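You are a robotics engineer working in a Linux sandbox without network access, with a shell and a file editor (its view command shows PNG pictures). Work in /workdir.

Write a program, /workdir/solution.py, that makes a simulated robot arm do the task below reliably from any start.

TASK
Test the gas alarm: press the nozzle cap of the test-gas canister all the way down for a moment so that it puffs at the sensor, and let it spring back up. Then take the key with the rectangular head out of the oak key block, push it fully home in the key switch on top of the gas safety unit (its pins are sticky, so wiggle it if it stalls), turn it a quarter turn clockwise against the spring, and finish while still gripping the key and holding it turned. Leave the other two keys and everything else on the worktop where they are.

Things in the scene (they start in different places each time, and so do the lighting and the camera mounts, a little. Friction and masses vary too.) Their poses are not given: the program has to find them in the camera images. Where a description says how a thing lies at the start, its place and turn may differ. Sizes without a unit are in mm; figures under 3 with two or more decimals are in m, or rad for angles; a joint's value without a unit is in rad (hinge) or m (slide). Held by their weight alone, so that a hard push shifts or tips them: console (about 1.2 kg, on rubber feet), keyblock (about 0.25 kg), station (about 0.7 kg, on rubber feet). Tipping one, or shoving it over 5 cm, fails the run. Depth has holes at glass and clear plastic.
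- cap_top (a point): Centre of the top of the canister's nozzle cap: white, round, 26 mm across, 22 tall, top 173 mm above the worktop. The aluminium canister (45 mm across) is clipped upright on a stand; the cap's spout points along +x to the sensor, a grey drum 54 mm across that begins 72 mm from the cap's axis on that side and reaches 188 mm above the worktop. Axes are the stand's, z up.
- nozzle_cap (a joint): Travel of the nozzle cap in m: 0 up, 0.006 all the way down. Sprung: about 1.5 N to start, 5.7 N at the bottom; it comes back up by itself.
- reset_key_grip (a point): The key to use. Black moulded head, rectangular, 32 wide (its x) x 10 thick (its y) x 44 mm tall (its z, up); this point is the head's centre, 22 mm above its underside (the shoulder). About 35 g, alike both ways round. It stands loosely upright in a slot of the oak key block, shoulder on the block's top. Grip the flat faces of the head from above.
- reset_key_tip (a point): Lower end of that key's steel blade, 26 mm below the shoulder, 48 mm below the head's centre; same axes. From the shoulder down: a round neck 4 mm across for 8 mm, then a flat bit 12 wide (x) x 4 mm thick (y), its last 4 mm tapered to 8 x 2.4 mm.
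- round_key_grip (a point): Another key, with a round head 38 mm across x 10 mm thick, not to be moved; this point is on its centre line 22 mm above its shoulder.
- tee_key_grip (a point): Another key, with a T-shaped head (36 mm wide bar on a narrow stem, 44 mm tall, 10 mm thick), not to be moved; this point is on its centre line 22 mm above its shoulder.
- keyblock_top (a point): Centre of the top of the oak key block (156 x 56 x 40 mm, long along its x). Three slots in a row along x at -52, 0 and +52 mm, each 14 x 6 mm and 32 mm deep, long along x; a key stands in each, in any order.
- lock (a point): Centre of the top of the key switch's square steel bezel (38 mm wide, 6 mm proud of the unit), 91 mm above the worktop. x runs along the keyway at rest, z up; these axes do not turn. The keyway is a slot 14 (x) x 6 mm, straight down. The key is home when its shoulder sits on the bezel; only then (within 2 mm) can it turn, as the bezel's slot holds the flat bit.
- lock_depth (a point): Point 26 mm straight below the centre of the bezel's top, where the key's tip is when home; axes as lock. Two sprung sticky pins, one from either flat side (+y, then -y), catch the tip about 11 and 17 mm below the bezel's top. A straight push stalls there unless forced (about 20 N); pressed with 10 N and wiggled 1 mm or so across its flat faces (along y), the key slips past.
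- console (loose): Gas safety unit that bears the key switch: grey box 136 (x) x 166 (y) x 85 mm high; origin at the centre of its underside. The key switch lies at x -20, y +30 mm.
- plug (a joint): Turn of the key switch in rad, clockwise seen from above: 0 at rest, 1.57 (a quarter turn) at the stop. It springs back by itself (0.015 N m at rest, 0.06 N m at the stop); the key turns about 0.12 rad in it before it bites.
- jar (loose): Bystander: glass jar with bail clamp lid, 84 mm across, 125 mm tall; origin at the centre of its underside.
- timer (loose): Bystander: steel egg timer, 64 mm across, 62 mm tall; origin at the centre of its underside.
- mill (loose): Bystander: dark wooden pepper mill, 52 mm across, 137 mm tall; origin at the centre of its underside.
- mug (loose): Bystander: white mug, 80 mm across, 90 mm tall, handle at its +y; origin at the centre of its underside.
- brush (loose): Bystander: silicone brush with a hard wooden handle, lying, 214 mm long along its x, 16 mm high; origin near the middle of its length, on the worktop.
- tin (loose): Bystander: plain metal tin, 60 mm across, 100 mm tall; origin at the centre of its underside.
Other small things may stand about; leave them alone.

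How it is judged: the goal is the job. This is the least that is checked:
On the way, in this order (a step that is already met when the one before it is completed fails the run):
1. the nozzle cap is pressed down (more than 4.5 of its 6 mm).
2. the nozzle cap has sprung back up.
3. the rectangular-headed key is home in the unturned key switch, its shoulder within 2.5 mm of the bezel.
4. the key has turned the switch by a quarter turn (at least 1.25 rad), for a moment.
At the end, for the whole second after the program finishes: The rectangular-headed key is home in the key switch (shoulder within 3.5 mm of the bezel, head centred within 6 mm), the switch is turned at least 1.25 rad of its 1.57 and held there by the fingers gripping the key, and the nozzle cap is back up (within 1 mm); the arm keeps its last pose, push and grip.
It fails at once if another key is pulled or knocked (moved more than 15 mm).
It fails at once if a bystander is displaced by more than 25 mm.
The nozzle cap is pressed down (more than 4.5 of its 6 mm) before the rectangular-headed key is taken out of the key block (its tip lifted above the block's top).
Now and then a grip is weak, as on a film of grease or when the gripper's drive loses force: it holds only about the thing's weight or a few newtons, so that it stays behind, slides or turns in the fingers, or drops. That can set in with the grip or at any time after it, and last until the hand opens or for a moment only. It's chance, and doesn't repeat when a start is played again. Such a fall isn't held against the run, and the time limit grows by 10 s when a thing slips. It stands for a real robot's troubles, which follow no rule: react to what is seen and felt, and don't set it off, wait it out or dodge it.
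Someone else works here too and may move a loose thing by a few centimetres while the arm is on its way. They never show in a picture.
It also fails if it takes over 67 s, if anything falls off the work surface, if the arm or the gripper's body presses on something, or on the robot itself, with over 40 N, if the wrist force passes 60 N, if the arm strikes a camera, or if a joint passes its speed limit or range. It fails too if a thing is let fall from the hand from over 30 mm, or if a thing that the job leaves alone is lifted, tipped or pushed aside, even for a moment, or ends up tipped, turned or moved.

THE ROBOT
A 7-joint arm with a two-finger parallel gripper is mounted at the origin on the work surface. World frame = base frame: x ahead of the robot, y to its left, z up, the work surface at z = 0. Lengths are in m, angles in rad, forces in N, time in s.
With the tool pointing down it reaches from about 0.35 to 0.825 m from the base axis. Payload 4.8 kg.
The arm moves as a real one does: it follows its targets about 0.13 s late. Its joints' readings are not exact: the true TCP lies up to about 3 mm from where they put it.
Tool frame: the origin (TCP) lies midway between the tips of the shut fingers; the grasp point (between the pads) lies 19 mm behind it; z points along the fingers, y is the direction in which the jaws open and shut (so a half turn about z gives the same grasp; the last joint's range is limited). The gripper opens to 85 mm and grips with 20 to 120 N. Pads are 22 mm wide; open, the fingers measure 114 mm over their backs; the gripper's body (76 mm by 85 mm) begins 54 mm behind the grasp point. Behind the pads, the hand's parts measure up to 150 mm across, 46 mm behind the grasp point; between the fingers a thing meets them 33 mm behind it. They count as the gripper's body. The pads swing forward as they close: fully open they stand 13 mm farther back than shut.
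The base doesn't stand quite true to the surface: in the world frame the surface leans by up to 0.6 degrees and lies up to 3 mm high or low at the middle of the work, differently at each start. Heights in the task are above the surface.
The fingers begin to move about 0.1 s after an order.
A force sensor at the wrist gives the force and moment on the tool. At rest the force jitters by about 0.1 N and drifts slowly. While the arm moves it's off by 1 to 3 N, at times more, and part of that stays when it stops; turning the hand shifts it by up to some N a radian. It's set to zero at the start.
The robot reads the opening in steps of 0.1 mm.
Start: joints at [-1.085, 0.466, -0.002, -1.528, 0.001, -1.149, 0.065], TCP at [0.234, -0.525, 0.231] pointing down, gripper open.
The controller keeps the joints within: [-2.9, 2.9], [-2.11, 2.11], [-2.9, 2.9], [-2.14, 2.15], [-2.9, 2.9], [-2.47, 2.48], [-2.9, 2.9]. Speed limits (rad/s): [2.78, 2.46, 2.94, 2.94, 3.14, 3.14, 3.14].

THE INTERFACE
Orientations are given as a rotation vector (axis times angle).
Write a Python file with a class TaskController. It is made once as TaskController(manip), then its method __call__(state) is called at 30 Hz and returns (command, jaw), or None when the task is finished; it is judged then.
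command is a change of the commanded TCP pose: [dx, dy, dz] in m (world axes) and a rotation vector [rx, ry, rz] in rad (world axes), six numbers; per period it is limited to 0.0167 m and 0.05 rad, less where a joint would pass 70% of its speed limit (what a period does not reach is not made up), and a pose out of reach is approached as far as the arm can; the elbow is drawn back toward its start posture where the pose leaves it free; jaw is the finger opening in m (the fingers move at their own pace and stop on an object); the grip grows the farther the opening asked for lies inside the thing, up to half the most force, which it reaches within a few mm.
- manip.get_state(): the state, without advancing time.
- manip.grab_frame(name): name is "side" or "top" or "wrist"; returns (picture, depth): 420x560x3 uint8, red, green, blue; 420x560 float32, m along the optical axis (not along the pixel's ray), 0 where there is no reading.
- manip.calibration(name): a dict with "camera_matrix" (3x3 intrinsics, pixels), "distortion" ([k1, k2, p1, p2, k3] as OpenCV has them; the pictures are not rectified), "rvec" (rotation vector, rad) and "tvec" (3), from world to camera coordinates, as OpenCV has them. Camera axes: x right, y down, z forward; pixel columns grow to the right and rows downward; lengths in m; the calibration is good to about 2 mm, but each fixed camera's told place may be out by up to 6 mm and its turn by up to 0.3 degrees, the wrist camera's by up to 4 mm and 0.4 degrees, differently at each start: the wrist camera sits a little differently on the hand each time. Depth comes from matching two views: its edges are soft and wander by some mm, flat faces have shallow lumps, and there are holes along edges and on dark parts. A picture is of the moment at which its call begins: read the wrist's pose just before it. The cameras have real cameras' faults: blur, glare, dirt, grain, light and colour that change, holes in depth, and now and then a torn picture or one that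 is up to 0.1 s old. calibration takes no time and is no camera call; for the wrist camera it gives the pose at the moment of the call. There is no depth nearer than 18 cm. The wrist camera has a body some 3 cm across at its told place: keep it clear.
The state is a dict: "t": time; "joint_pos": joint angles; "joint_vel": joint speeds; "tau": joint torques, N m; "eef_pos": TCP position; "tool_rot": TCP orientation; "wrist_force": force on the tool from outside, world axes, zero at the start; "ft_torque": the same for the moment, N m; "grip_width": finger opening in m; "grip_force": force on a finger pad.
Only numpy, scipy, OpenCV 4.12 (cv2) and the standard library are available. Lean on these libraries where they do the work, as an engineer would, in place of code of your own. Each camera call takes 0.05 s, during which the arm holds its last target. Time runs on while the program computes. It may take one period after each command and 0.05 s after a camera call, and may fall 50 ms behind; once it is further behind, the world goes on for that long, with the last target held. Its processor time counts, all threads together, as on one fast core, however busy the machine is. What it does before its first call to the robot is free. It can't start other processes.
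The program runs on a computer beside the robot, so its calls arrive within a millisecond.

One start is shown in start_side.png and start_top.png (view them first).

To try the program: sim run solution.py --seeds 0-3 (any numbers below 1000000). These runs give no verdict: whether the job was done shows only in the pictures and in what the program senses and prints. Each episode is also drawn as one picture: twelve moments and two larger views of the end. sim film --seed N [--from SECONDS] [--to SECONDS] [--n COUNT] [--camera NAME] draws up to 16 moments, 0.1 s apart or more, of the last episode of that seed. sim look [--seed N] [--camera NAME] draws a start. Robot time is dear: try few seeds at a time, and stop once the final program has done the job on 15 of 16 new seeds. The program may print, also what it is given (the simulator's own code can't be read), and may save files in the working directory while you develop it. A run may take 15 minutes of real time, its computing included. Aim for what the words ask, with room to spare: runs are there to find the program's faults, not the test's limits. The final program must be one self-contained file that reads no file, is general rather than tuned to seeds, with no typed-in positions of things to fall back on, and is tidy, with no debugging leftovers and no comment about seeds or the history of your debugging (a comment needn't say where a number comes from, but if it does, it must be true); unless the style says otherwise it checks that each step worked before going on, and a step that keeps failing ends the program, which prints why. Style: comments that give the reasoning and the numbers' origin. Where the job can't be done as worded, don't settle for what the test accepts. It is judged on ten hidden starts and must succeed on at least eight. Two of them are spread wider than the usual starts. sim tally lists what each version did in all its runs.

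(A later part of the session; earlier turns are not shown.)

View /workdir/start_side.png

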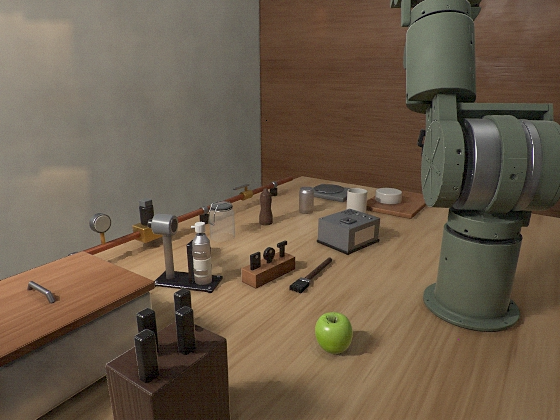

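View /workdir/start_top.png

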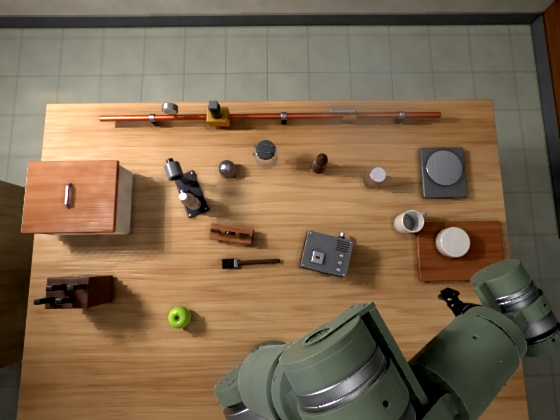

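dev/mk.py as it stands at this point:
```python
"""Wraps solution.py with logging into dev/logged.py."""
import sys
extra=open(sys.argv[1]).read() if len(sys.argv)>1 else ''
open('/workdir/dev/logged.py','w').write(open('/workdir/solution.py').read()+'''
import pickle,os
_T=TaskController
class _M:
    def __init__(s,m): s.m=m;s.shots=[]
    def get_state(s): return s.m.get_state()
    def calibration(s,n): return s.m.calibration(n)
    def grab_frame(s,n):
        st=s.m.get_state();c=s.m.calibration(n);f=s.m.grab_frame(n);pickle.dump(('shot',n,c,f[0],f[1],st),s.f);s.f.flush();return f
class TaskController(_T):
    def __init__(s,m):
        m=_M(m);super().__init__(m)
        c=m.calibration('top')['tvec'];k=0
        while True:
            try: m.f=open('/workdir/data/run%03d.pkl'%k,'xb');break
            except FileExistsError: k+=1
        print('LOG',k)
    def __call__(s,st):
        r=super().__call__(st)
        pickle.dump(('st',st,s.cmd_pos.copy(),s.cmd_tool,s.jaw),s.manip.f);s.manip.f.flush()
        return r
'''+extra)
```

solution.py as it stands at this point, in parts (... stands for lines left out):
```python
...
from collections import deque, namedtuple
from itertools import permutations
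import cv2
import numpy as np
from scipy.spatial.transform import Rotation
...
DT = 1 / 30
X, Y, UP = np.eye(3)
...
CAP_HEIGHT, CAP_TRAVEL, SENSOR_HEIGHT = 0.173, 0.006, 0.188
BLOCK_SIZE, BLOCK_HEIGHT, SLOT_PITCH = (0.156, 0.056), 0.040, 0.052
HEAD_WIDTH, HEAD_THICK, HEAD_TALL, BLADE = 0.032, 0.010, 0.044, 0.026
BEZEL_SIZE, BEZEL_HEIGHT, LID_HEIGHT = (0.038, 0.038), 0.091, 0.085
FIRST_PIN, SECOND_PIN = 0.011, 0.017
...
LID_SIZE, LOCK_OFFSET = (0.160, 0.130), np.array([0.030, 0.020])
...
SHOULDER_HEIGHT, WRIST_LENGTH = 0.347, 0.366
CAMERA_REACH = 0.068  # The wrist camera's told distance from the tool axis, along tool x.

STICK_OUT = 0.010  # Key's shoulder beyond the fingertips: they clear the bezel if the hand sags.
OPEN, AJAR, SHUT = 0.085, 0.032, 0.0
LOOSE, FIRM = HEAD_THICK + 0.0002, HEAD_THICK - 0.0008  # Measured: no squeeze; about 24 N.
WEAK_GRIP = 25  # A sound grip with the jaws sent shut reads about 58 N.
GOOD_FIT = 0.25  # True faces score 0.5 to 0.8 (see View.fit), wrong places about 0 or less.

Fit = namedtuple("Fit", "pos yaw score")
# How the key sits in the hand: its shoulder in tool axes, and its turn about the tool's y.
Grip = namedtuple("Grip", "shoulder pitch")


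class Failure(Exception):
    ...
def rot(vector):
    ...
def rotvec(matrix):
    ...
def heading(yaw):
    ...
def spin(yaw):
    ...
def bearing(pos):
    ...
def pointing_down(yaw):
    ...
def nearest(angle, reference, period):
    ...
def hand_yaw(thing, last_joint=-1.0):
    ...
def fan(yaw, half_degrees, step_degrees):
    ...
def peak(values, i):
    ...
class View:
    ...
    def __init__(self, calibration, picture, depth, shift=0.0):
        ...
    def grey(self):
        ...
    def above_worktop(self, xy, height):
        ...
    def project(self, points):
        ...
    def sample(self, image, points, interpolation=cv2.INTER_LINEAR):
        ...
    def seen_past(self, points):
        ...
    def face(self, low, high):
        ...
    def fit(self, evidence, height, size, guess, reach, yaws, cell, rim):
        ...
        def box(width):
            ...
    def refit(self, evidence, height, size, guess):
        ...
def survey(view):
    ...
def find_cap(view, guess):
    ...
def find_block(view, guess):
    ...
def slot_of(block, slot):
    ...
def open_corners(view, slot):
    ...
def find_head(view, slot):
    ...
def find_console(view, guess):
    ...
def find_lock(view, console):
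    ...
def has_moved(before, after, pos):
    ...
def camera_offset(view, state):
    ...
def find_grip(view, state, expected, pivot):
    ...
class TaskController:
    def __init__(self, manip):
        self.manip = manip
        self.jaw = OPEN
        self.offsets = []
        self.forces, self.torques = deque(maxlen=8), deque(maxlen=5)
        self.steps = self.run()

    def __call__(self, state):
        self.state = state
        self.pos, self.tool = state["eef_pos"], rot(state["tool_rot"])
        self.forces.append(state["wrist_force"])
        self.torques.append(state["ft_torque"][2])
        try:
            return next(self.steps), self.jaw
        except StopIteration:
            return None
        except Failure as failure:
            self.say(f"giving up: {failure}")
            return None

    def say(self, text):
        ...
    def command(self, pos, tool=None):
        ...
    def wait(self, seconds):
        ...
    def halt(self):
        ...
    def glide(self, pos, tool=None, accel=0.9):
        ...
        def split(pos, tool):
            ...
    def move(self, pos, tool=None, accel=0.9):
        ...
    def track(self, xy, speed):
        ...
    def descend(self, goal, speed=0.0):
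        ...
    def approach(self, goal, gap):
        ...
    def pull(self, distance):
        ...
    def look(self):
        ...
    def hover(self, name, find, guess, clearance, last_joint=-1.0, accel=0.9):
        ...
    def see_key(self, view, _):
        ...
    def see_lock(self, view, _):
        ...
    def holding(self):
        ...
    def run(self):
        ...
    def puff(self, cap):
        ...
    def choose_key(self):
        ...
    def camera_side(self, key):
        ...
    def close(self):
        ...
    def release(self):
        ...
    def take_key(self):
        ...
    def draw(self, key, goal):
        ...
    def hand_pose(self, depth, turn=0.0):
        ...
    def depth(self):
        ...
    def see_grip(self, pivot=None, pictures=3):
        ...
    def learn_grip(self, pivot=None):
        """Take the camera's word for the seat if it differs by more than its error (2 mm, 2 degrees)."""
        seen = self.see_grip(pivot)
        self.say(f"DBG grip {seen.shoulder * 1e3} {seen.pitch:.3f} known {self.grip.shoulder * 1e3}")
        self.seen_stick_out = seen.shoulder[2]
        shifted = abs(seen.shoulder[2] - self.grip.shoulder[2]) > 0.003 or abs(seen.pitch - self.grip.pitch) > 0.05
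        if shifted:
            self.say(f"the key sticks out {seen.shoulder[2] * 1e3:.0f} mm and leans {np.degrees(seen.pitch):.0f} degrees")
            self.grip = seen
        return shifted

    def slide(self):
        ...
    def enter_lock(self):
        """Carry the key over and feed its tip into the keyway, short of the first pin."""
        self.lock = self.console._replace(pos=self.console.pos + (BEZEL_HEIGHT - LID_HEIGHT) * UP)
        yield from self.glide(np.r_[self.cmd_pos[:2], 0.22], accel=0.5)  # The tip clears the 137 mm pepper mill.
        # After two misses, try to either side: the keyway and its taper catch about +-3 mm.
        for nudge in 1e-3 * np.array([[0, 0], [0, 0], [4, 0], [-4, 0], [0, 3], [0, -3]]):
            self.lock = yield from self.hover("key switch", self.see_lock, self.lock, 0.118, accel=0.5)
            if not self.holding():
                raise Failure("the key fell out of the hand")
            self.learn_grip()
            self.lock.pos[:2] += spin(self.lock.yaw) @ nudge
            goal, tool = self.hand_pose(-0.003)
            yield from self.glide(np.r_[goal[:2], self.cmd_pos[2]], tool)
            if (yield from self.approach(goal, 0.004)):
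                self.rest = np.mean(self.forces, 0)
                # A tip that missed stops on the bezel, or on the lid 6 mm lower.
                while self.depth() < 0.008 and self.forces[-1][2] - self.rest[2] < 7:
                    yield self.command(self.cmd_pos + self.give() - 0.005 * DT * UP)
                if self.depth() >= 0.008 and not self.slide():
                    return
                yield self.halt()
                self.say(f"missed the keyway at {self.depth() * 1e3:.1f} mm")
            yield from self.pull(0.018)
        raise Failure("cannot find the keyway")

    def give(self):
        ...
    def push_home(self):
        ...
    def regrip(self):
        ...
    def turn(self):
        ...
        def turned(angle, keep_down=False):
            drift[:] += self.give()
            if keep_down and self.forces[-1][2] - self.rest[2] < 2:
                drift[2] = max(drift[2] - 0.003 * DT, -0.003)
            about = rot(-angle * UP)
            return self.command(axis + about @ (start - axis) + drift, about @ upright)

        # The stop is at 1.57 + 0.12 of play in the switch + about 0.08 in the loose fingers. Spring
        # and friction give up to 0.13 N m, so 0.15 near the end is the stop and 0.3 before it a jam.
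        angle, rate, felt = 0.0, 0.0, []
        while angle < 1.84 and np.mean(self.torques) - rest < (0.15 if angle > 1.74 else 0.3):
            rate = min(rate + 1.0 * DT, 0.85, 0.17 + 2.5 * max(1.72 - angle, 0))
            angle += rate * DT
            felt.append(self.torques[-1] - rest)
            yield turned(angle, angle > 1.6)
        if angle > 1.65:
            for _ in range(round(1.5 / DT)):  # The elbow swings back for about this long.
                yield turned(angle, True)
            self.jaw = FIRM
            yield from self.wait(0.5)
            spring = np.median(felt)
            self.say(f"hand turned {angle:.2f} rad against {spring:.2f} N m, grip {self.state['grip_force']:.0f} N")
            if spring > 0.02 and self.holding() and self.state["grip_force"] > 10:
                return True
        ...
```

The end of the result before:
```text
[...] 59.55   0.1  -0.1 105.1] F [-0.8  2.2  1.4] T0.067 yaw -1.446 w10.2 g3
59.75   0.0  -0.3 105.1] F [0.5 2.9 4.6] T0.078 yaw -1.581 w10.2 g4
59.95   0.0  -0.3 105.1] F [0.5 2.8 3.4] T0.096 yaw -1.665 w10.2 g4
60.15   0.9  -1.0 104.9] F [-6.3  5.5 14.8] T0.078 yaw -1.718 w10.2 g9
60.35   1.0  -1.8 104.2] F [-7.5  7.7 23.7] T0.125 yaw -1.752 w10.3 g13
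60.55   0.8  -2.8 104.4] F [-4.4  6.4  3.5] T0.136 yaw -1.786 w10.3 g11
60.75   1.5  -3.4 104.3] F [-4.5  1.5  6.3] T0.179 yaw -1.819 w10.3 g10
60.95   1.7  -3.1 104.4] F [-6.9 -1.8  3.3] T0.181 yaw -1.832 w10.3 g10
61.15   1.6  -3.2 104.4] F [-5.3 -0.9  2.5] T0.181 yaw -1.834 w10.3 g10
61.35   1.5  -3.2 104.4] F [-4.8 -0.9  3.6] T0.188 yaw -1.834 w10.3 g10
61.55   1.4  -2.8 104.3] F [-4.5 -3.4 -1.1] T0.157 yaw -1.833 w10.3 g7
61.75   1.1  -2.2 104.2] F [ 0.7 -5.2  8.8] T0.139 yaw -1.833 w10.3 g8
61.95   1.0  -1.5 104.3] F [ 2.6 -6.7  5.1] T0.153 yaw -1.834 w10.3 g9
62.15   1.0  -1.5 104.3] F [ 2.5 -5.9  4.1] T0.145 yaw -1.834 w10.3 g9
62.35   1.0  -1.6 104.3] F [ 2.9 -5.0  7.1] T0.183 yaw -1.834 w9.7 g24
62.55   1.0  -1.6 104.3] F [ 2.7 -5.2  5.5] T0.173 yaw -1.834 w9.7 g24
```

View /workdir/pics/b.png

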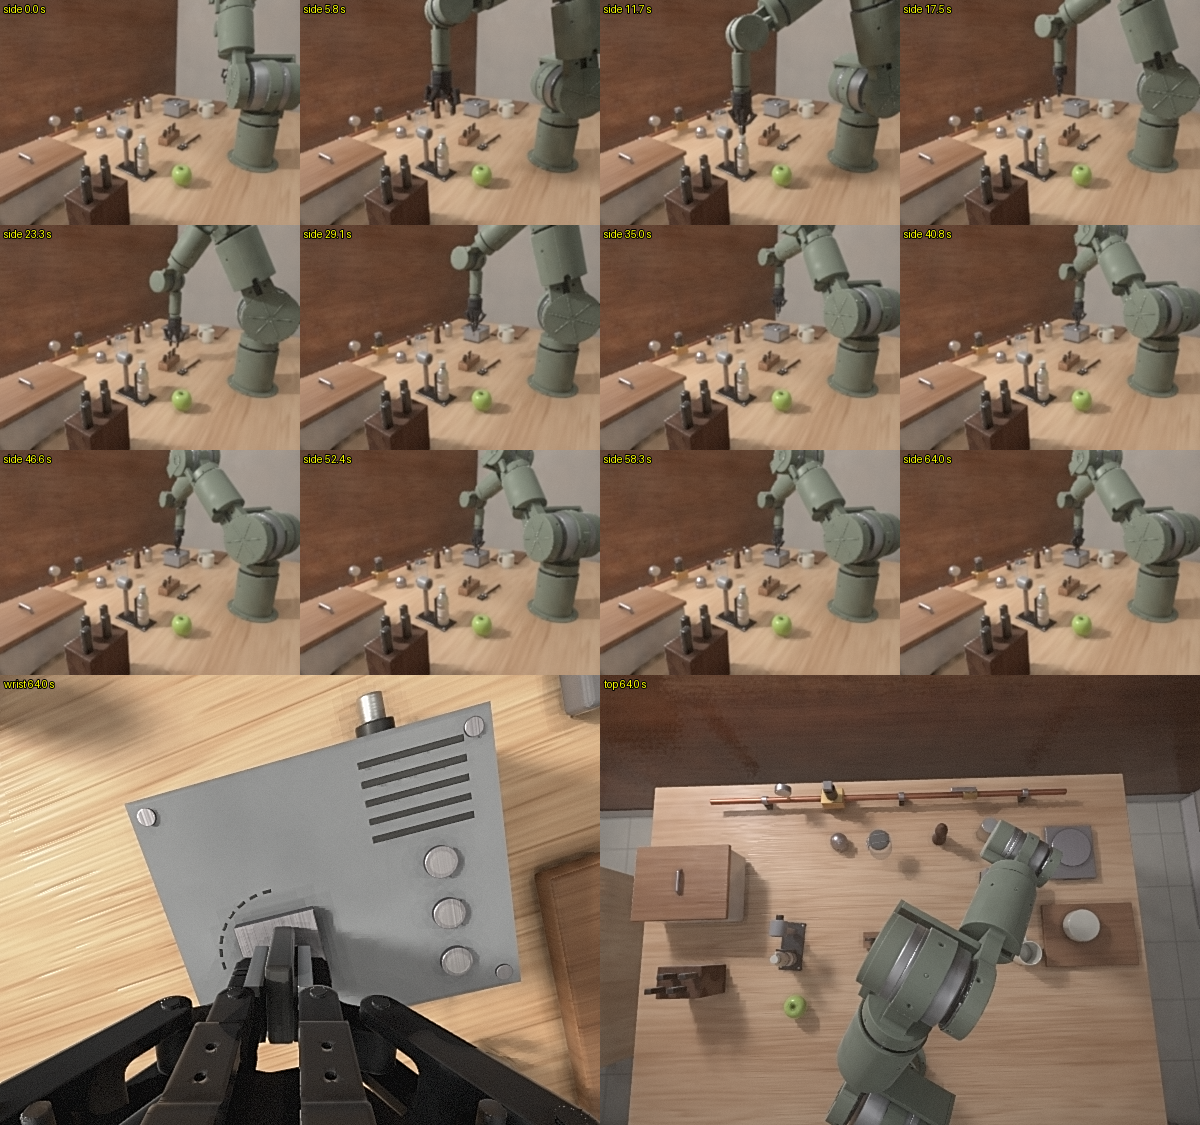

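```bash
cd /workdir; python3 - <<'E'
s=open('solution.py').read()
s=s.replace("""        self.torques.append(state["ft_torque"][2])
""","""        # Against a clockwise turn, and about the tool's own axis, so that side forces have no lever.
        self.torques.append(-state["ft_torque"] @ self.tool[:, 2])
""")
s="".join(l for l in s.splitlines(True) if "DBG" not in l)
s=s.replace("more than its error (2 mm, 2 degrees)","more than its error (3 mm, 3 degrees)")
s=s.replace("> 0.003 or abs(seen.pitch - self.grip.pitch) > 0.05","> 0.0037 or abs(seen.pitch - self.grip.pitch) > 0.065")
s=s.replace("""            spring = np.median(felt)
            self.say(f"hand turned {angle:.2f} rad against {spring:.2f} N m, grip {self.state['grip_force']:.0f} N")
            if spring > 0.02 and self.holding() and self.state["grip_force"] > 10:
""","""            spring, stop, grip = np.median(felt), np.mean(self.torques) - rest, self.state["grip_force"]
            self.say(f"hand turned {angle:.2f} rad: spring {spring:.2f} N m, stop {stop:.2f} N m, grip {grip:.0f} N")
            if (spring > 0.02 or stop > 0.08) and self.holding() and grip > 10:
""")
s=s.replace("""            self.say(f"missed the keyway""","""            self.say(f"missed the keyway""")
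s=s.replace("""        self.offsets = []
""","""        self.offsets = []  # Measurements of the wrist camera's place.
""")
open('solution.py','w').write(s)
E
sed -n '/^class TaskController/,$p' solution.py; awk 'length>120' solution.py
```

```text
class TaskController:
    def __init__(self, manip):
        self.manip = manip
        self.jaw = OPEN
        self.offsets = []  # Measurements of the wrist camera's place.
        self.forces, self.torques = deque(maxlen=8), deque(maxlen=5)
        self.steps = self.run()

    def __call__(self, state):
        self.state = state
        self.pos, self.tool = state["eef_pos"], rot(state["tool_rot"])
        self.forces.append(state["wrist_force"])
        # Against a clockwise turn, and about the tool's own axis, so that side forces have no lever.
        self.torques.append(-state["ft_torque"] @ self.tool[:, 2])
        try:
            return next(self.steps), self.jaw
        except StopIteration:
            return None
        except Failure as failure:
            self.say(f"giving up: {failure}")
            return None

    def say(self, text):
        print(f"{self.state['t']:5.1f} s  {text}")

    # ---- Motion. cmd_pos and cmd_tool are the sum of the commands given so far.

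    def command(self, pos, tool=None):
        tool = self.cmd_tool if tool is None else tool
        change = np.r_[pos - self.cmd_pos, rotvec(tool @ self.cmd_tool.T)]
        self.cmd_pos, self.cmd_tool = np.array(pos), tool
        return change

    def wait(self, seconds):
        for _ in range(round(seconds / DT)):
            yield np.zeros(6)

    def halt(self):
        """Take back the lead that the command has over the arm, which would go on raising the force."""
        return self.command(np.r_[self.cmd_pos[:2], self.pos[2]])

    def glide(self, pos, tool=None, accel=0.9):
        """Cosine ramp on an arc about the base, turning the way that spares the last joint's limit."""
        def split(pos, tool):
            yaw = nearest(np.arctan2(tool[0, 1], -tool[1, 1]), bearing(pos), 2 * np.pi)
            return np.r_[np.hypot(*pos[:2]), bearing(pos), pos[2], yaw, rotvec(pointing_down(yaw).T @ tool)]

        start = split(self.cmd_pos, self.cmd_tool)
        change = split(pos, self.cmd_tool if tool is None else tool) - start
        length, angle = np.linalg.norm(change[:3] * [1, start[0], 1]), np.linalg.norm(change[3:])
        # At most 0.4 m/s and 1.2 rad/s: 80% of what a period allows, so no command is cut short.
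        seconds = np.pi * max(length / 0.8, angle / 2.4, np.sqrt(length / accel / 2), np.sqrt(angle / 6), 0.08)
        for phase in np.linspace(0, np.pi, int(seconds / DT) + 2)[1:]:
            now = start + change * (1 - np.cos(phase)) / 2
            yield self.command(now[0] * heading(now[1]) + now[2] * UP, pointing_down(now[3]) @ rot(now[4:]))

    def move(self, pos, tool=None, accel=0.9):
        """Glide, and wait until the arm is so still that a picture 0.1 s old does no harm."""
        tool = self.cmd_tool if tool is None else tool
        for _ in range(3):
            yield from self.glide(pos, tool, accel)
            trail = deque(maxlen=5)
            for tick in range(36):
                trail.append(self.pos)
                if tick > 7 and np.ptp(trail, axis=0).max() < 0.0005:
                    break
                yield np.zeros(6)
            if np.linalg.norm(self.pos - pos) < 0.007 and np.linalg.norm(rotvec(self.tool @ tool.T)) < 0.02:
                return
            self.cmd_pos, self.cmd_tool = self.pos.copy(), self.tool  # A joint limit ate some of the commands.
        raise Failure(f"the arm cannot reach {np.round(pos, 3)}")

    def track(self, xy, speed):
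        """One period of going down the vertical through xy, slowly trimming away any offset."""
        self.cmd_pos[:2] -= 1.5 * DT * np.clip(xy - self.pos[:2], -0.001, 0.001)
        lateral = self.cmd_pos[:2] + np.clip(xy - self.cmd_pos[:2], -0.0006, 0.0006)
        return self.command(np.r_[lateral, self.cmd_pos[2] - speed * DT])

    def descend(self, goal, speed=0.0):
        """Go down to the goal, arriving at 6 mm/s. False if the hand met something first."""
        rest = np.mean(self.forces, 0)[2]
        while self.pos[2] > goal[2]:
            if self.forces[-1][2] - rest > 7:  # Well above the 3 N that moving can add.
                yield self.halt()
                return False
            speed = min(speed + 0.25 * DT, 0.08, 0.006 + 2.6 * max(self.cmd_pos[2] - goal[2] - 0.001, 0))
            yield self.track(goal[:2], speed)
        return True

    def approach(self, goal, gap):
        """Descend to the goal, making sure at a gap above it that nobody has moved the thing."""
        before = self.view
        if not (yield from self.descend(goal + gap * UP)):
            return False
        if has_moved(before, self.look(), goal):
            self.say("it has been moved")
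            return False
        return (yield from self.descend(goal, 0.006))

    def pull(self, distance):
        """Rise straight at 30 mm/s after a descent.

        The shoulder joint has the most friction and reverses last, which swung the hand 4 mm
        sideways. A brief extra 7 mrad on that joint frees it together with the others.
        """
        start, tool = self.cmd_pos.copy(), self.cmd_tool
        centre, axis = SHOULDER_HEIGHT * UP, heading(self.state["joint_pos"][0] + np.pi / 2)
        for t in np.arange(DT, distance / 0.03 + 0.15, DT):
            kick = rot(-0.007 * min(t / 0.1, 1) * np.exp(-max(t - 0.25, 0) / 0.35) * axis)
            pos = start + 0.03 * (t - 0.15 * (1 - np.exp(-t / 0.15))) * UP
            yield self.command(centre + kick @ (pos - centre), kick @ tool)
        yield self.command(pos, tool)

    # ---- Seeing

    def look(self):
        state, calibration = self.manip.get_state(), self.manip.calibration("wrist")
        frame = self.manip.grab_frame("wrist")
        if state["grip_width"] > OPEN - 0.001 and len(self.offsets) < 3:  # A median, against a torn picture.
            self.offsets.append(camera_offset(View(calibration, *frame), state))
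        self.view = View(calibration, *frame, rot(state["tool_rot"]) @ np.median(self.offsets, 0))
        self.view_state = state
        return self.view

    def hover(self, name, find, guess, clearance, last_joint=-1.0, accel=0.9):
        """Hover straight above a thing until a picture confirms that the hand is over it."""
        for _ in range(6):
            goal, tool = guess.pos + clearance * UP, pointing_down(hand_yaw(guess, last_joint))
            if self.cmd_pos[2] > goal[2] + 0.02:  # Across first, then down, to pass over tall things.
                yield from self.glide(np.r_[goal[:2], self.cmd_pos[2]], tool, accel)
            yield from self.move(goal, tool, accel)
            seen = find(self.look(), guess)
            if seen.score > GOOD_FIT:
                if np.linalg.norm((seen.pos - guess.pos)[:2]) < 0.005 and abs(seen.yaw - guess.yaw) < 0.04:
                    return seen
                guess = seen
        raise Failure(f"cannot get a steady sight of the {name}")

    def see_key(self, view, _):
        block = find_block(view, self.block)
        if block.score < GOOD_FIT:
            return block
        self.block = block
        return find_head(view, slot_of(block, self.slot))

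    def see_lock(self, view, _):
        console = find_console(view, self.console)
        if console.score < GOOD_FIT:
            return console
        self.console = console
        return find_lock(view, console)

    def holding(self):
        """Whether the head is between the fingers; held by its very end, it tilts the pads and reads thinner."""
        return HEAD_THICK / 3 < self.state["grip_width"] < HEAD_THICK + 0.0015

    # ---- The job

    def run(self):
        self.cmd_pos, self.cmd_tool = self.pos.copy(), self.tool
        self.look()
        for _ in range(4):
            found = survey(View(self.manip.calibration("top"), *self.manip.grab_frame("top")))
            if min(thing.score for thing in found) > 0.55:
                break
        if min(thing.score for thing in found) < GOOD_FIT:
            raise Failure("the top camera does not show the canister, the key block and the console")
        cap, self.block, self.console = found
        yield from self.puff(cap)
        yield from self.choose_key()
        yield from self.take_key()
        yield from self.enter_lock()
        for _ in range(5):
            # A key that has slid far out of the hand is gripped afresh before it is turned.
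            if (yield from self.push_home()) and self.grip.shoulder[2] < 0.018 and (yield from self.turn()):
                self.say("holding the key home and turned")
                return
            yield from self.regrip()
        raise Failure("the key will not go home and turn")

    def puff(self, cap):
        """Press the cap to its stop with the shut fingertips, and see that it comes back up."""
        clearance = 0.082  # Keeps the cap beyond the 18 cm within which there is no depth.
        for _ in range(3):
            cap = yield from self.hover("nozzle cap", find_cap, cap, clearance)
            self.tall_points = self.view.cloud[self.view.height > 0.16][:, :2]
            self.jaw = SHUT
            travel = 0.0
            if (yield from self.approach(cap.pos + 0.006 * UP, 0.003)):
                rest, touch = np.mean(self.forces, 0)[2], self.pos[2]
                while self.pos[2] > cap.pos[2] - CAP_TRAVEL - 0.005:
                    push = self.forces[-1][2] - rest
                    if push < 1.0:  # The spring starts at 1.5 N ...
                        touch = self.pos[2]
                    if push > 8.5:  # ... and ends at 5.7 N, so this is the stop.
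                        travel = touch - self.pos[2]
                        break
                    yield self.track(cap.pos[:2], 0.006 if push < 4 else 0.0035)
                yield self.halt()
                yield from self.wait(0.3)
            yield from self.pull(0.012)
            yield from self.move(cap.pos + clearance * UP)
            self.jaw = OPEN
            if travel > 0.005 and any(find_cap(self.look(), cap).score > GOOD_FIT for _ in range(3)):
                self.say(f"cap pressed {travel * 1e3:.1f} mm and back up")
                return
            self.say("the press did not work")
        raise Failure("the nozzle cap will not go down and come back up")

    def choose_key(self):
        """Look at the keys' flat faces from beside the block and pick the one with square corners."""
        for attempt in range(5):
            yaw = hand_yaw(self.block)
            # 0.14 m aside gives a view 25 degrees off the vertical; take the side that is easier to reach.
            spots = [self.block.pos + side * 0.14 * heading(yaw + np.pi / 2) - 0.03 * heading(yaw) for side in (1, -1)]
            spot = min(spots, key=lambda p: abs(np.hypot(*p[:2]) - 0.56))
            yield from self.move(np.r_[spot[:2], SENSOR_HEIGHT + 0.037], pointing_down(yaw))
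            block = find_block(self.look(), self.block)
            if block.score > GOOD_FIT:
                self.block = block
                gaps = [open_corners(self.view, slot_of(block, slot)) for slot in (-1, 0, 1)]
                least, second, _ = sorted(gaps)
                if second - least > 0.12 - 0.02 * attempt:
                    self.slot = gaps.index(least) - 1
                    self.say(f"open corners {np.round(gaps, 2)}: the key is in slot {self.slot}")
                    return
        raise Failure("cannot tell the keys apart")

    def camera_side(self, key):
        """The last joint's angle for gripping the key with the wrist camera clear of the sensor drum."""
        yaw = hand_yaw(key)
        room = np.linalg.norm(self.tall_points - (key.pos + CAMERA_REACH * heading(yaw))[:2], axis=1)
        other = nearest(bearing(key.pos) - yaw + np.pi, 0, 2 * np.pi)
        crowded = (room < 0.032).sum() > 10  # The camera's 15 mm, and as much again to spare.
        return other if crowded and abs(other) < 2.7 else -1.0

    def close(self):
        """Grip the key, afresh if the grip is weak."""
        for _ in range(3):
            self.jaw = SHUT
            yield from self.wait(0.6)
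            if not self.holding():
                break
            if self.state["grip_force"] > WEAK_GRIP:
                return True
            self.say("the grip is weak")
            yield from self.release()
        return False

    def release(self):
        self.jaw = AJAR
        yield from self.wait(0.4)

    def take_key(self):
        """Grip the key's head from above and draw it out of the block."""
        clearance = 0.115
        for _ in range(4):
            self.jaw = OPEN  # Nearer together, the fingers hide the block from the depth camera.
            slot = slot_of(self.block, self.slot)
            side = self.camera_side(slot)
            key = yield from self.hover("key in the block", self.see_key, slot, clearance, side)
            self.jaw = AJAR
            yield self.command(self.cmd_pos, pointing_down(hand_yaw(key, side)))
            # The last check is made just before the fingertips pass the tops of the keys.
            goal = key.pos + (STICK_OUT + 0.001) * UP  # The arm coasts the last millimetre.
            if (yield from self.approach(goal, HEAD_TALL - 0.003)) and (yield from self.draw(key, goal)):
                yield from self.glide(np.r_[self.cmd_pos[:2], key.pos[2] + clearance], accel=0.5)
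                if self.holding():
                    self.say("key taken")
                    return
                self.say("the key stayed behind")
            else:
                yield from self.release()
                yield from self.pull(0.015)
                yield from self.glide(np.r_[self.cmd_pos[:2], key.pos[2] + clearance])
        raise Failure("cannot take the key out of the block")

    def draw(self, key, goal):
        """Grip the key and pull it out. If the grip fails while it is deep in its slot, leave it there and retry."""
        tool = self.cmd_tool
        for _ in range(3):
            if not (yield from self.close()):
                break
            self.grip = Grip((key.pos - self.pos) @ self.tool * [1, 0, 1], 0.0)
            for command in self.pull(BLADE + 0.008):
                yield command
                if self.state["grip_force"] < WEAK_GRIP and self.pos[2] - goal[2] < 0.012:
                    break
            else:
                return True
            self.say("the grip went weak")
            yield self.command(np.r_[goal[:2], self.cmd_pos[2]], tool)
            yield from self.release()
            yield from self.descend(goal)
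        return False

    def hand_pose(self, depth, turn=0.0):
        """Pose of the hand that has the key upright in the keyway, its tip so deep, turned clockwise."""
        tool = pointing_down(hand_yaw(self.lock) - turn) @ rot(-self.grip.pitch * Y)
        return self.lock.pos + (BLADE - depth) * UP - tool @ self.grip.shoulder, tool

    def depth(self):
        """How far the key's tip is below the top of the bezel."""
        shoulder = self.pos + self.tool @ self.grip.shoulder
        return self.lock.pos[2] + BLADE - shoulder[2]

    def see_grip(self, pivot=None, pictures=3):
        """The key's seat in the hand: a median over pictures, so that one bad one does no harm.

        Unless something else holds it, a key turns about the middle of the pads.
        """
        if pivot is None:
            pivot = self.grip.shoulder - (STICK_OUT + 0.017) * rot(self.grip.pitch * Y)[:, 2]
        seen = [find_grip(self.look(), self.view_state, self.grip, pivot) for _ in range(pictures)]
        return Grip(np.median([g.shoulder for g in seen], 0), np.median([g.pitch for g in seen]))

    def learn_grip(self, pivot=None):
        """Take the camera's word for the seat if it differs by more than its error (3 mm, 3 degrees)."""
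        seen = self.see_grip(pivot)
        self.seen_stick_out = seen.shoulder[2]
        shifted = abs(seen.shoulder[2] - self.grip.shoulder[2]) > 0.0037 or abs(seen.pitch - self.grip.pitch) > 0.065
        if shifted:
            self.say(f"the key sticks out {seen.shoulder[2] * 1e3:.0f} mm and leans {np.degrees(seen.pitch):.0f} degrees")
            self.grip = seen
        return shifted

    def slide(self):
        """How far the key has been pushed back into the hand since learn_grip; 0 within the noise."""
        for pictures in (1, 3):
            slide = self.seen_stick_out - self.see_grip(pictures=pictures).shoulder[2]
            if slide < 0.0028:
                return 0.0
        self.say(f"the key has slid {slide * 1e3:.0f} mm in the fingers")
        return slide

    def enter_lock(self):
        """Carry the key over and feed its tip into the keyway, short of the first pin."""
        self.lock = self.console._replace(pos=self.console.pos + (BEZEL_HEIGHT - LID_HEIGHT) * UP)
        yield from self.glide(np.r_[self.cmd_pos[:2], 0.22], accel=0.5)  # The tip clears the 137 mm pepper mill.
        # After two misses, try to either side: the keyway and its taper catch about +-3 mm.
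        for nudge in 1e-3 * np.array([[0, 0], [0, 0], [4, 0], [-4, 0], [0, 3], [0, -3]]):
            self.lock = yield from self.hover("key switch", self.see_lock, self.lock, 0.118, accel=0.5)
            if not self.holding():
                raise Failure("the key fell out of the hand")
            self.learn_grip()
            self.lock.pos[:2] += spin(self.lock.yaw) @ nudge
            goal, tool = self.hand_pose(-0.003)
            yield from self.glide(np.r_[goal[:2], self.cmd_pos[2]], tool)
            if (yield from self.approach(goal, 0.004)):
                self.rest = np.mean(self.forces, 0)
                # A tip that missed stops on the bezel, or on the lid 6 mm lower.
                while self.depth() < 0.008 and self.forces[-1][2] - self.rest[2] < 7:
                    yield self.command(self.cmd_pos + self.give() - 0.005 * DT * UP)
                if self.depth() >= 0.008 and not self.slide():
                    return
                yield self.halt()
                self.say(f"missed the keyway at {self.depth() * 1e3:.1f} mm")
            yield from self.pull(0.018)
        raise Failure("cannot find the keyway")

    def give(self):
        """Sideways step that yields to forces over 3 N, so that the console is not shoved."""
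        force = (self.forces[-1] - self.rest) * [1, 1, 0]
        return np.sign(force) * np.maximum(abs(force) - 3, 0) * 0.0003 * DT

    def push_home(self):
        """Press with up to 10 N, wiggling at each stall, until the shoulder meets the bezel."""
        pos, upright = self.cmd_pos.copy(), self.cmd_tool
        yaw = hand_yaw(self.lock)
        cycle, wiggle, home = 15, 0, False  # One wiggle takes 15 periods.
        for tick in range(1, 300):
            push, depth = self.forces[-1][2] - self.rest[2], self.depth()
            past_pins = depth > (SECOND_PIN + BLADE) / 2
            home = past_pins and push > 6
            if home or depth > BLADE + 0.0045 or self.state["grip_force"] < WEAK_GRIP:
                break
            if tick % 25 == 0 and self.slide():
                break
            if wiggle or push > 4 and not past_pins:
                wiggle = (wiggle + 1) % cycle
            # Swinging about the wrist leaves the big joints pressing steadily. Friction swallows
            # half of the 2 mm, so the tip moves about 1 mm across its flat faces.
            swing = 0.002 * np.sin(2 * np.pi * wiggle / cycle) / (WRIST_LENGTH + BLADE)
            pos += self.give() - np.clip(0.0007 * (10 - push), -0.01, 0.003 if past_pins else 0.006) * DT * UP
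            yield self.command(pos + swing * WRIST_LENGTH * heading(yaw + np.pi / 2), rot(swing * heading(yaw)) @ upright)
        yield self.command(np.r_[pos[:2], self.pos[2]], upright)
        if home and not self.slide():
            self.say(f"key home, {depth * 1e3:.1f} mm deep")
            return True
        return False

    def regrip(self):
        """Let go of the key where it stands in the keyway, grip it afresh and set it upright."""
        self.say("gripping the key again")
        depth = np.clip(self.depth() - self.slide(), FIRST_PIN, BLADE)  # Let go, it sinks onto a pin.
        yield from self.release()
        self.grip = Grip(STICK_OUT * UP, 0.0)
        goal, tool = self.hand_pose(depth)
        if np.linalg.norm(goal - self.pos) > 0.003:
            yield from self.pull(max(goal[2] - self.pos[2], 0) + 0.008)
            yield from self.glide(np.r_[goal[:2], self.cmd_pos[2]], tool)
            yield from self.descend(goal + 0.001 * UP)
        self.grip = Grip((self.lock.pos + (BLADE - depth) * UP - self.pos) @ self.tool * [1, 0, 1], 0.0)
        self.rest = np.mean(self.forces, 0)
        if not (yield from self.close()):
            raise Failure("cannot grip the key in the keyway")
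        if self.learn_grip((self.lock.pos - 0.004 * UP - self.pos) @ self.tool * [1, 0, 1]):  # It leans about the mouth.
            yield from self.glide(*self.hand_pose(self.depth()), accel=0.03)

    def turn(self):
        """Turn the key to the switch's stop and hold it there; if that fails, turn back.

        Turning the hand swivels the whole arm, whose height then wanders by 2 or 3 mm. With a
        tight grip that pressed with up to 60 N or lifted the console, so the fingers work as a
        loose spanner, in which the key can slide, and squeeze again once the arm is at rest.
        """
        self.jaw = LOOSE
        yield from self.wait(0.4)
        rest = np.mean(self.torques)
        start, upright = self.cmd_pos.copy(), self.cmd_tool
        axis, drift = self.pos + self.tool @ self.grip.shoulder, np.zeros(3)

        def turned(angle, keep_down=False):
            drift[:] += self.give()
            if keep_down and self.forces[-1][2] - self.rest[2] < 2:
                drift[2] = max(drift[2] - 0.003 * DT, -0.003)
            about = rot(-angle * UP)
            return self.command(axis + about @ (start - axis) + drift, about @ upright)

        # The stop is at 1.57 + 0.12 of play in the switch + about 0.08 in the loose fingers. Spring
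        # and friction give up to 0.13 N m, so 0.15 near the end is the stop and 0.3 before it a jam.
        angle, rate, felt = 0.0, 0.0, []
        while angle < 1.84 and np.mean(self.torques) - rest < (0.15 if angle > 1.74 else 0.3):
            rate = min(rate + 1.0 * DT, 0.85, 0.17 + 2.5 * max(1.72 - angle, 0))
            angle += rate * DT
            felt.append(self.torques[-1] - rest)
            yield turned(angle, angle > 1.6)
        if angle > 1.65:
            for _ in range(round(1.5 / DT)):  # The elbow swings back for about this long.
                yield turned(angle, True)
            self.jaw = FIRM
            yield from self.wait(0.5)
            spring, stop, grip = np.median(felt), np.mean(self.torques) - rest, self.state["grip_force"]
            self.say(f"hand turned {angle:.2f} rad: spring {spring:.2f} N m, stop {stop:.2f} N m, grip {grip:.0f} N")
            if (spring > 0.02 or stop > 0.08) and self.holding() and grip > 10:
                return True
        self.say("the turn did not hold")
        self.jaw = LOOSE
        for phase in np.linspace(0, np.pi, int(1.6 * angle / DT) + 2):
            yield turned(angle * (1 + np.cos(phase)) / 2)
        yield from self.wait(0.3)
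        return False
            self.say(f"the key sticks out {seen.shoulder[2] * 1e3:.0f} mm and leans {np.degrees(seen.pitch):.0f} degrees")
            yield self.command(pos + swing * WRIST_LENGTH * heading(yaw + np.pi / 2), rot(swing * heading(yaw)) @ upright)
        if self.learn_grip((self.lock.pos - 0.004 * UP - self.pos) @ self.tool * [1, 0, 1]):  # It leans about the mouth.
```

```bash
cd /workdir; python3 - <<'E'
s=open('solution.py').read()
def rep(a,b):
    global s
    assert a in s,a
    s=s.replace(a,b)
rep('''    def hand_pose(self, depth, turn=0.0):
        """Pose of the hand that has the key upright in the keyway, its tip so deep, turned clockwise."""
        tool = pointing_down(hand_yaw(self.lock) - turn) @''','''    def hand_pose(self, depth):
        """Pose of the hand that has the key upright in the keyway with its tip so deep."""
        tool = pointing_down(hand_yaw(self.lock)) @''')
rep('''        length, angle = np.linalg.norm(change[:3] * [1, start[0], 1]), np.linalg.norm(change[3:])
''','''        radius = start[0] + max(change[0], 0)
        length, angle = np.linalg.norm(change[:3] * [1, radius, 1]), np.linalg.norm(change[3:])
''')
rep("True faces score 0.5 to 0.8 (see View.fit), wrong places about 0 or less.","A face in full view scores 0.5 to 0.8 (see View.fit), bare worktop -1.")
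rep("> 0.55:\n","> 0.55:  # A good picture gives about 0.7 or more.\n")
rep('''            # The last check is made just before the fingertips pass the tops of the keys.
            goal = key.pos + (STICK_OUT + 0.001) * UP  # The arm coasts the last millimetre.
''','''            goal = key.pos + (STICK_OUT + 0.001) * UP  # The arm coasts the last millimetre.
            # The last look is taken 8 mm before the fingertips pass the tops of the keys.
''')
rep('''            self.say(f"the key sticks out {seen.shoulder[2] * 1e3:.0f} mm and leans {np.degrees(seen.pitch):.0f} degrees")
''','''            self.say(f"the key sticks out {seen.shoulder[2] * 1e3:.0f} mm and leans {seen.pitch:.2f} rad")
''')
rep('''            yield self.command(pos + swing * WRIST_LENGTH * heading(yaw + np.pi / 2), rot(swing * heading(yaw)) @ upright)
''','''            sideways = swing * WRIST_LENGTH * heading(yaw + np.pi / 2)
            yield self.command(pos + sideways, rot(swing * heading(yaw)) @ upright)
''')
rep('''        if self.learn_grip((self.lock.pos - 0.004 * UP - self.pos) @ self.tool * [1, 0, 1]):  # It leans about the mouth.
''','''        if self.learn_grip(self.in_hand(self.lock.pos - 0.004 * UP)):  # It leans about the keyway's mouth.
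''')
rep("Grip((self.lock.pos + (BLADE - depth) * UP - self.pos) @ self.tool * [1, 0, 1], 0.0)","Grip(self.in_hand(self.lock.pos + (BLADE - depth) * UP), 0.0)")
rep("Grip((key.pos - self.pos) @ self.tool * [1, 0, 1], 0.0)","Grip(self.in_hand(key.pos), 0.0)")
rep('''    def hand_pose(''','''    def in_hand(self, point):
        """A point of the key in tool axes, once the fingers have centred it between them."""
        return (point - self.pos) @ self.tool * [1, 0, 1]

    def hand_pose(''')
rep('''                if self.depth() >= 0.008 and not self.slide():
                    return
''','''                if self.depth() >= 0.008 and self.depth() - self.slide() > 0.004:  # The taper is inside.
                    return
''')
rep("Friction swallows\n            # half of the 2 mm,","Friction swallows\n            # about half of the 2 mm,")
rep('''            drift[:] += self.give()
''','''            drift[:] += self.give()
            # The loose key follows the hand's last rise, so end by easing down until it bears again.
''')
open('solution.py','w').write(s)
E
awk 'length>120' solution.py; sim run solution.py --seeds 100-107 | grep -v drawn
```

```text
seed 100: ran (44.06 s, 0.09 s of it while the program computed)
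  peaks (forces smoothed over 0.04 s; joint_speed as a share of its limit): {'wrist_N': 24.36, 'joint_speed': 0.26}
  printed:
     12.9 s  cap pressed 6.2 mm and back up
     14.6 s  open corners [0.69 0.26 0.02]: the key is in slot 1
     23.1 s  key taken
     36.8 s  key home, 25.7 mm deep
     42.8 s  hand turned 1.85 rad: spring 0.06 N m, stop 0.18 N m, grip 25 N
     42.8 s  holding the key home and turned
seed 101: ran (43.56 s, 0.12 s of it while the program computed)
  peaks (forces smoothed over 0.04 s; joint_speed as a share of its limit): {'wrist_N': 13.52, 'joint_speed': 0.25}
  printed:
     12.0 s  cap pressed 6.3 mm and back up
     14.1 s  open corners [0.23 0.65 0.04]: the key is in slot 1
     22.6 s  key taken
     36.3 s  key home, 25.6 mm deep
     42.3 s  hand turned 1.85 rad: spring 0.05 N m, stop 0.19 N m, grip 25 N
     42.3 s  holding the key home and turned
seed 102: ran (53.78 s, 0.13 s of it while the program computed)
  peaks (forces smoothed over 0.04 s; joint_speed as a share of its limit): {'wrist_N': 31.15, 'joint_speed': 0.25}; upsets: ['console was moved 26 mm at 26.7 s']
  printed:
     13.2 s  cap pressed 6.1 mm and back up
     15.6 s  open corners [0.   0.28 0.55]: the key is in slot -1
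     24.3 s  key taken
     44.7 s  gripping the key again
     45.8 s  the key sticks out 17 mm and leans 0.00 rad
     46.6 s  key home, 25.5 mm deep
     52.5 s  hand turned 1.85 rad: spring 0.05 N m, stop 0.18 N m, grip 23 N
     52.5 s  holding the key home and turned
seed 103: stopped at 24.84 s: the force at the wrist passed 60 N (24.84 s, 0.11 s of it while the program computed)
  peaks (forces smoothed over 0.04 s; joint_speed as a share of its limit): {'wrist_N': 60.79, 'joint_speed': 0.37}; upsets: ['console was moved 18 mm at 1.8 s']
  printed:
     13.1 s  cap pressed 6.2 mm and back up
     15.4 s  open corners [0.   0.26 0.61]: the key is in slot -1
seed 104: ran (43.87 s, 0.08 s of it while the program computed)
  peaks (forces smoothed over 0.04 s; joint_speed as a share of its limit): {'wrist_N': 20.43, 'joint_speed': 0.25}
  printed:
     12.2 s  cap pressed 6.2 mm and back up
     14.3 s  open corners [0.28 0.66 0.01]: the key is in slot 1
     23.1 s  key taken
     36.6 s  key home, 25.6 mm deep
     42.6 s  hand turned 1.85 rad: spring 0.06 N m, stop 0.17 N m, grip 25 N
     42.6 s  holding the key home and turned
seed 105: ran (48.8 s, 0.18 s of it while the program computed)
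  peaks (forces smoothed over 0.04 s; joint_speed as a share of its limit): {'wrist_N': 18.07, 'joint_speed': 0.25}; upsets: ['console was moved 29 mm at 19.3 s']
  printed:
     13.2 s  cap pressed 6.3 mm and back up
     15.9 s  open corners [0.69 0.   0.24]: the key is in slot 0
     19.8 s  it has been moved
     28.6 s  key taken
     41.6 s  key home, 25.6 mm deep
     47.5 s  hand turned 1.85 rad: spring 0.06 N m, stop 0.18 N m, grip 25 N
     47.5 s  holding the key home and turned
seed 106: ran (43.23 s, 0.1 s of it while the program computed)
  peaks (forces smoothed over 0.04 s; joint_speed as a share of its limit): {'wrist_N': 17.07, 'joint_speed': 0.31}
  printed:
     11.4 s  cap pressed 6.3 mm and back up
     14.1 s  open corners [0.47 0.   0.68]: the key is in slot 0
     22.7 s  key taken
     36.0 s  key home, 25.6 mm deep
     41.9 s  hand turned 1.85 rad: spring 0.08 N m, stop 0.22 N m, grip 25 N
     41.9 s  holding the key home and turned
seed 107: ran (45.33 s, 0.11 s of it while the program computed)
  peaks (forces smoothed over 0.04 s; joint_speed as a share of its limit): {'wrist_N': 14.74, 'joint_speed': 0.25}
  printed:
     12.4 s  cap pressed 6.2 mm and back up
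     13.7 s  open corners [0.32 0.   0.58]: the key is in slot 0
     20.3 s  the grip went weak
     24.3 s  key taken
     38.1 s  key home, 25.7 mm deep
     44.0 s  hand turned 1.85 rad: spring 0.05 N m, stop 0.15 N m, grip 25 N
     44.0 s  holding the key home and turned
8 run
```

```bash
cd /workdir; sim film --seed 103 --from 15 --to 24.8 --n 12 --camera wrist; cp $(ls -t pics/*.png | head -1) pics/a.png; cp $(ls -t pics/film_*_103.png | tail -1) pics/b.png; sim film --seed 102 --from 26 --to 46 --n 12 --camera wrist;cp $(ls -t pics/*.png | head -1) pics/c.png; ls -t pics | head -6
```

View /workdir/pics/a.png

View /workdir/pics/b.png

View /workdir/pics/c.png

```text
picture: /workdir/pics/part_0_103.png
picture: /workdir/pics/part_1_102.png
c.png
part_1_102.png
b.png
a.png
part_0_103.png
film_49_107.png
```

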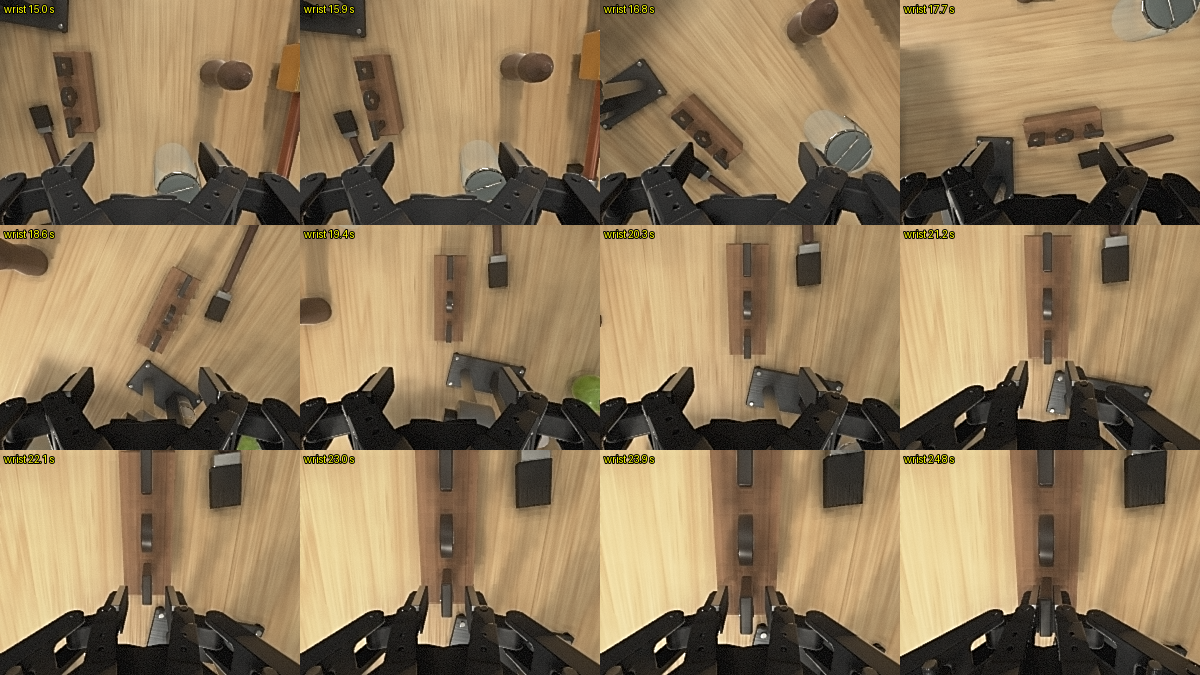

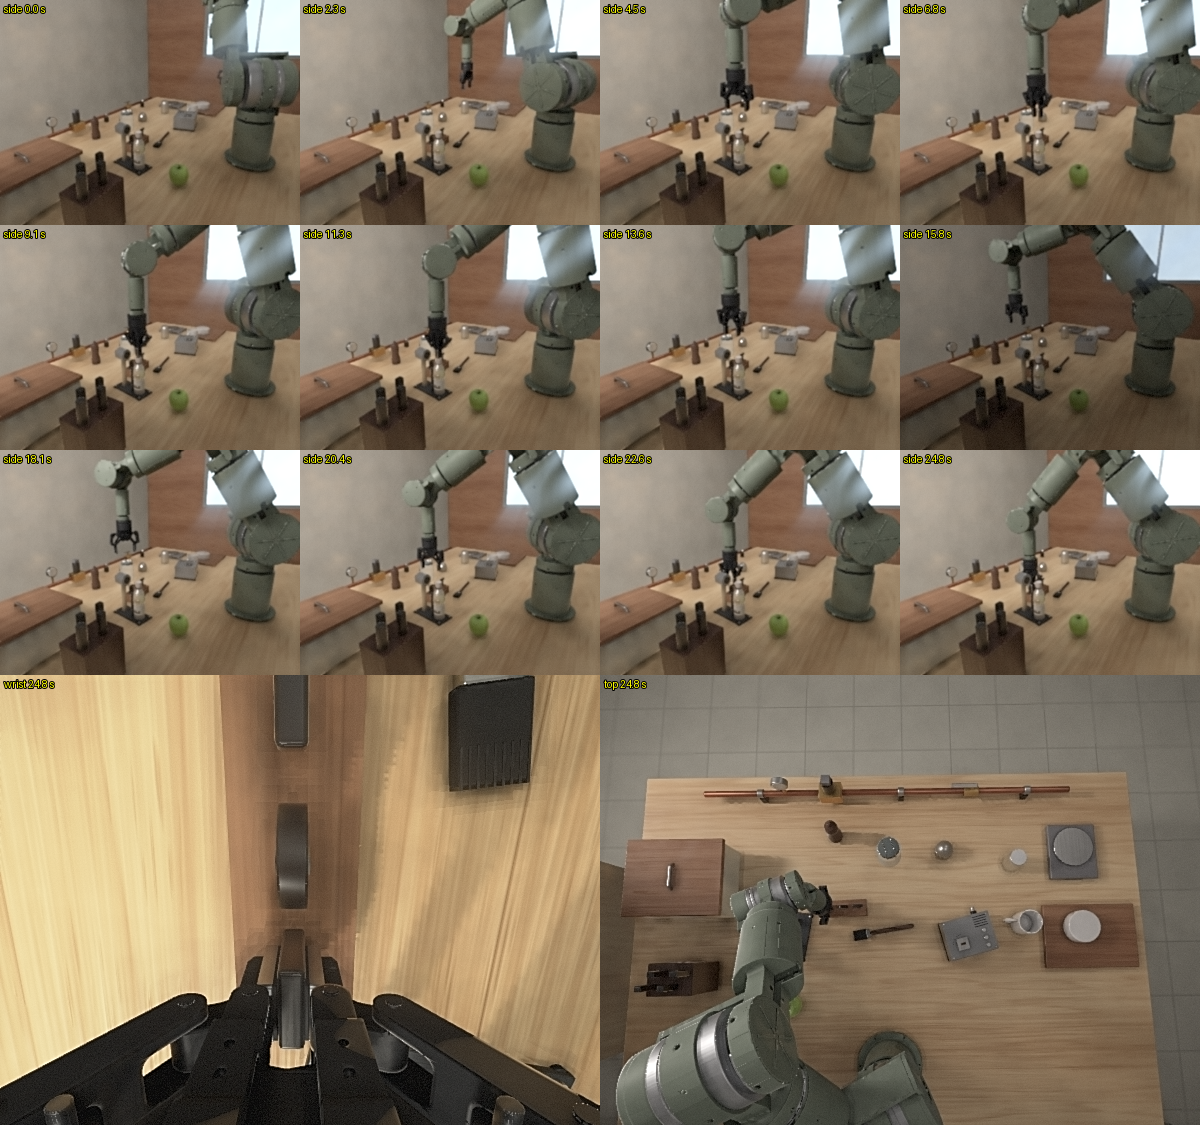

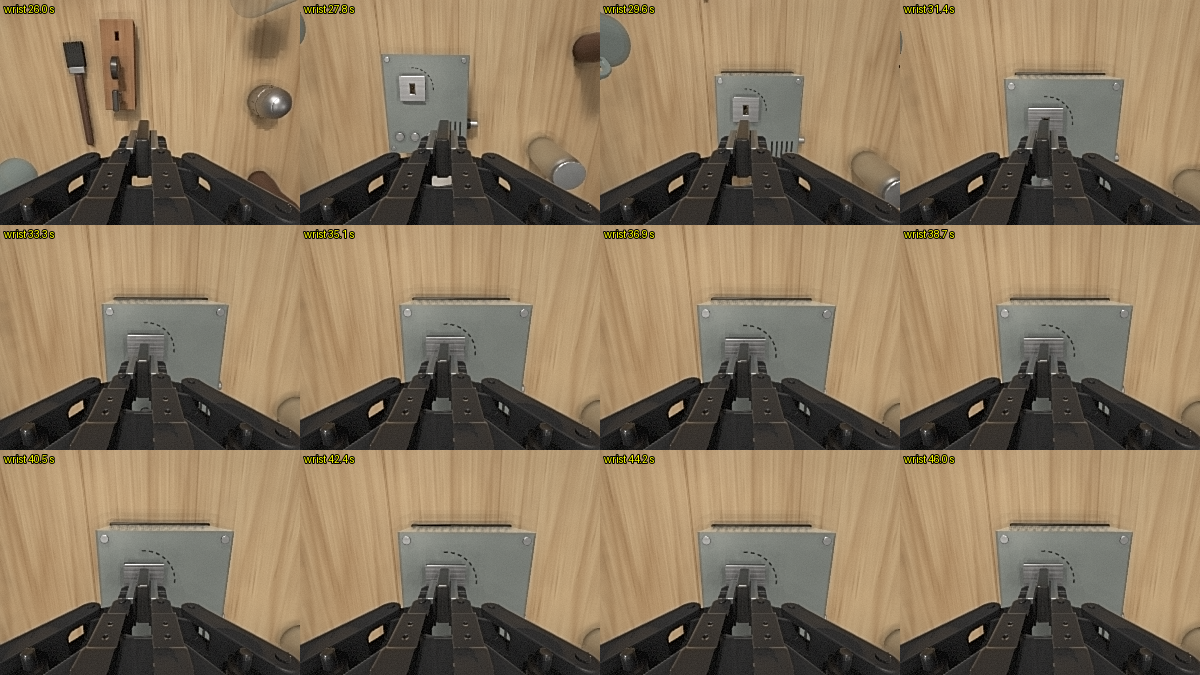

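```bash
cd /workdir; python3 dev/mk.py; sim run dev/logged.py --seeds 102-103 | grep -v drawn
```

```text
seed 102: ran (45.39 s, 0.09 s of it while the program computed)
  peaks (forces smoothed over 0.04 s; joint_speed as a share of its limit): {'wrist_N': 15.67, 'joint_speed': 0.24}; upsets: ['console was moved 26 mm at 26.7 s']
  printed:
    LOG 30
     13.5 s  cap pressed 6.2 mm and back up
     15.5 s  open corners [0.01 0.3  0.53]: the key is in slot -1
     24.3 s  key taken
     38.2 s  key home, 25.5 mm deep
     44.1 s  hand turned 1.85 rad: spring 0.06 N m, stop 0.19 N m, grip 25 N
     44.1 s  holding the key home and turned
seed 103: stopped at 24.89 s: the force at the wrist passed 60 N (24.89 s, 0.11 s of it while the program computed)
  peaks (forces smoothed over 0.04 s; joint_speed as a share of its limit): {'wrist_N': 60.12, 'joint_speed': 0.37}; upsets: ['console was moved 18 mm at 1.8 s']
  printed:
    LOG 31
     13.2 s  cap pressed 6.3 mm and back up
     15.5 s  open corners [0.   0.28 0.63]: the key is in slot -1
2 run
```

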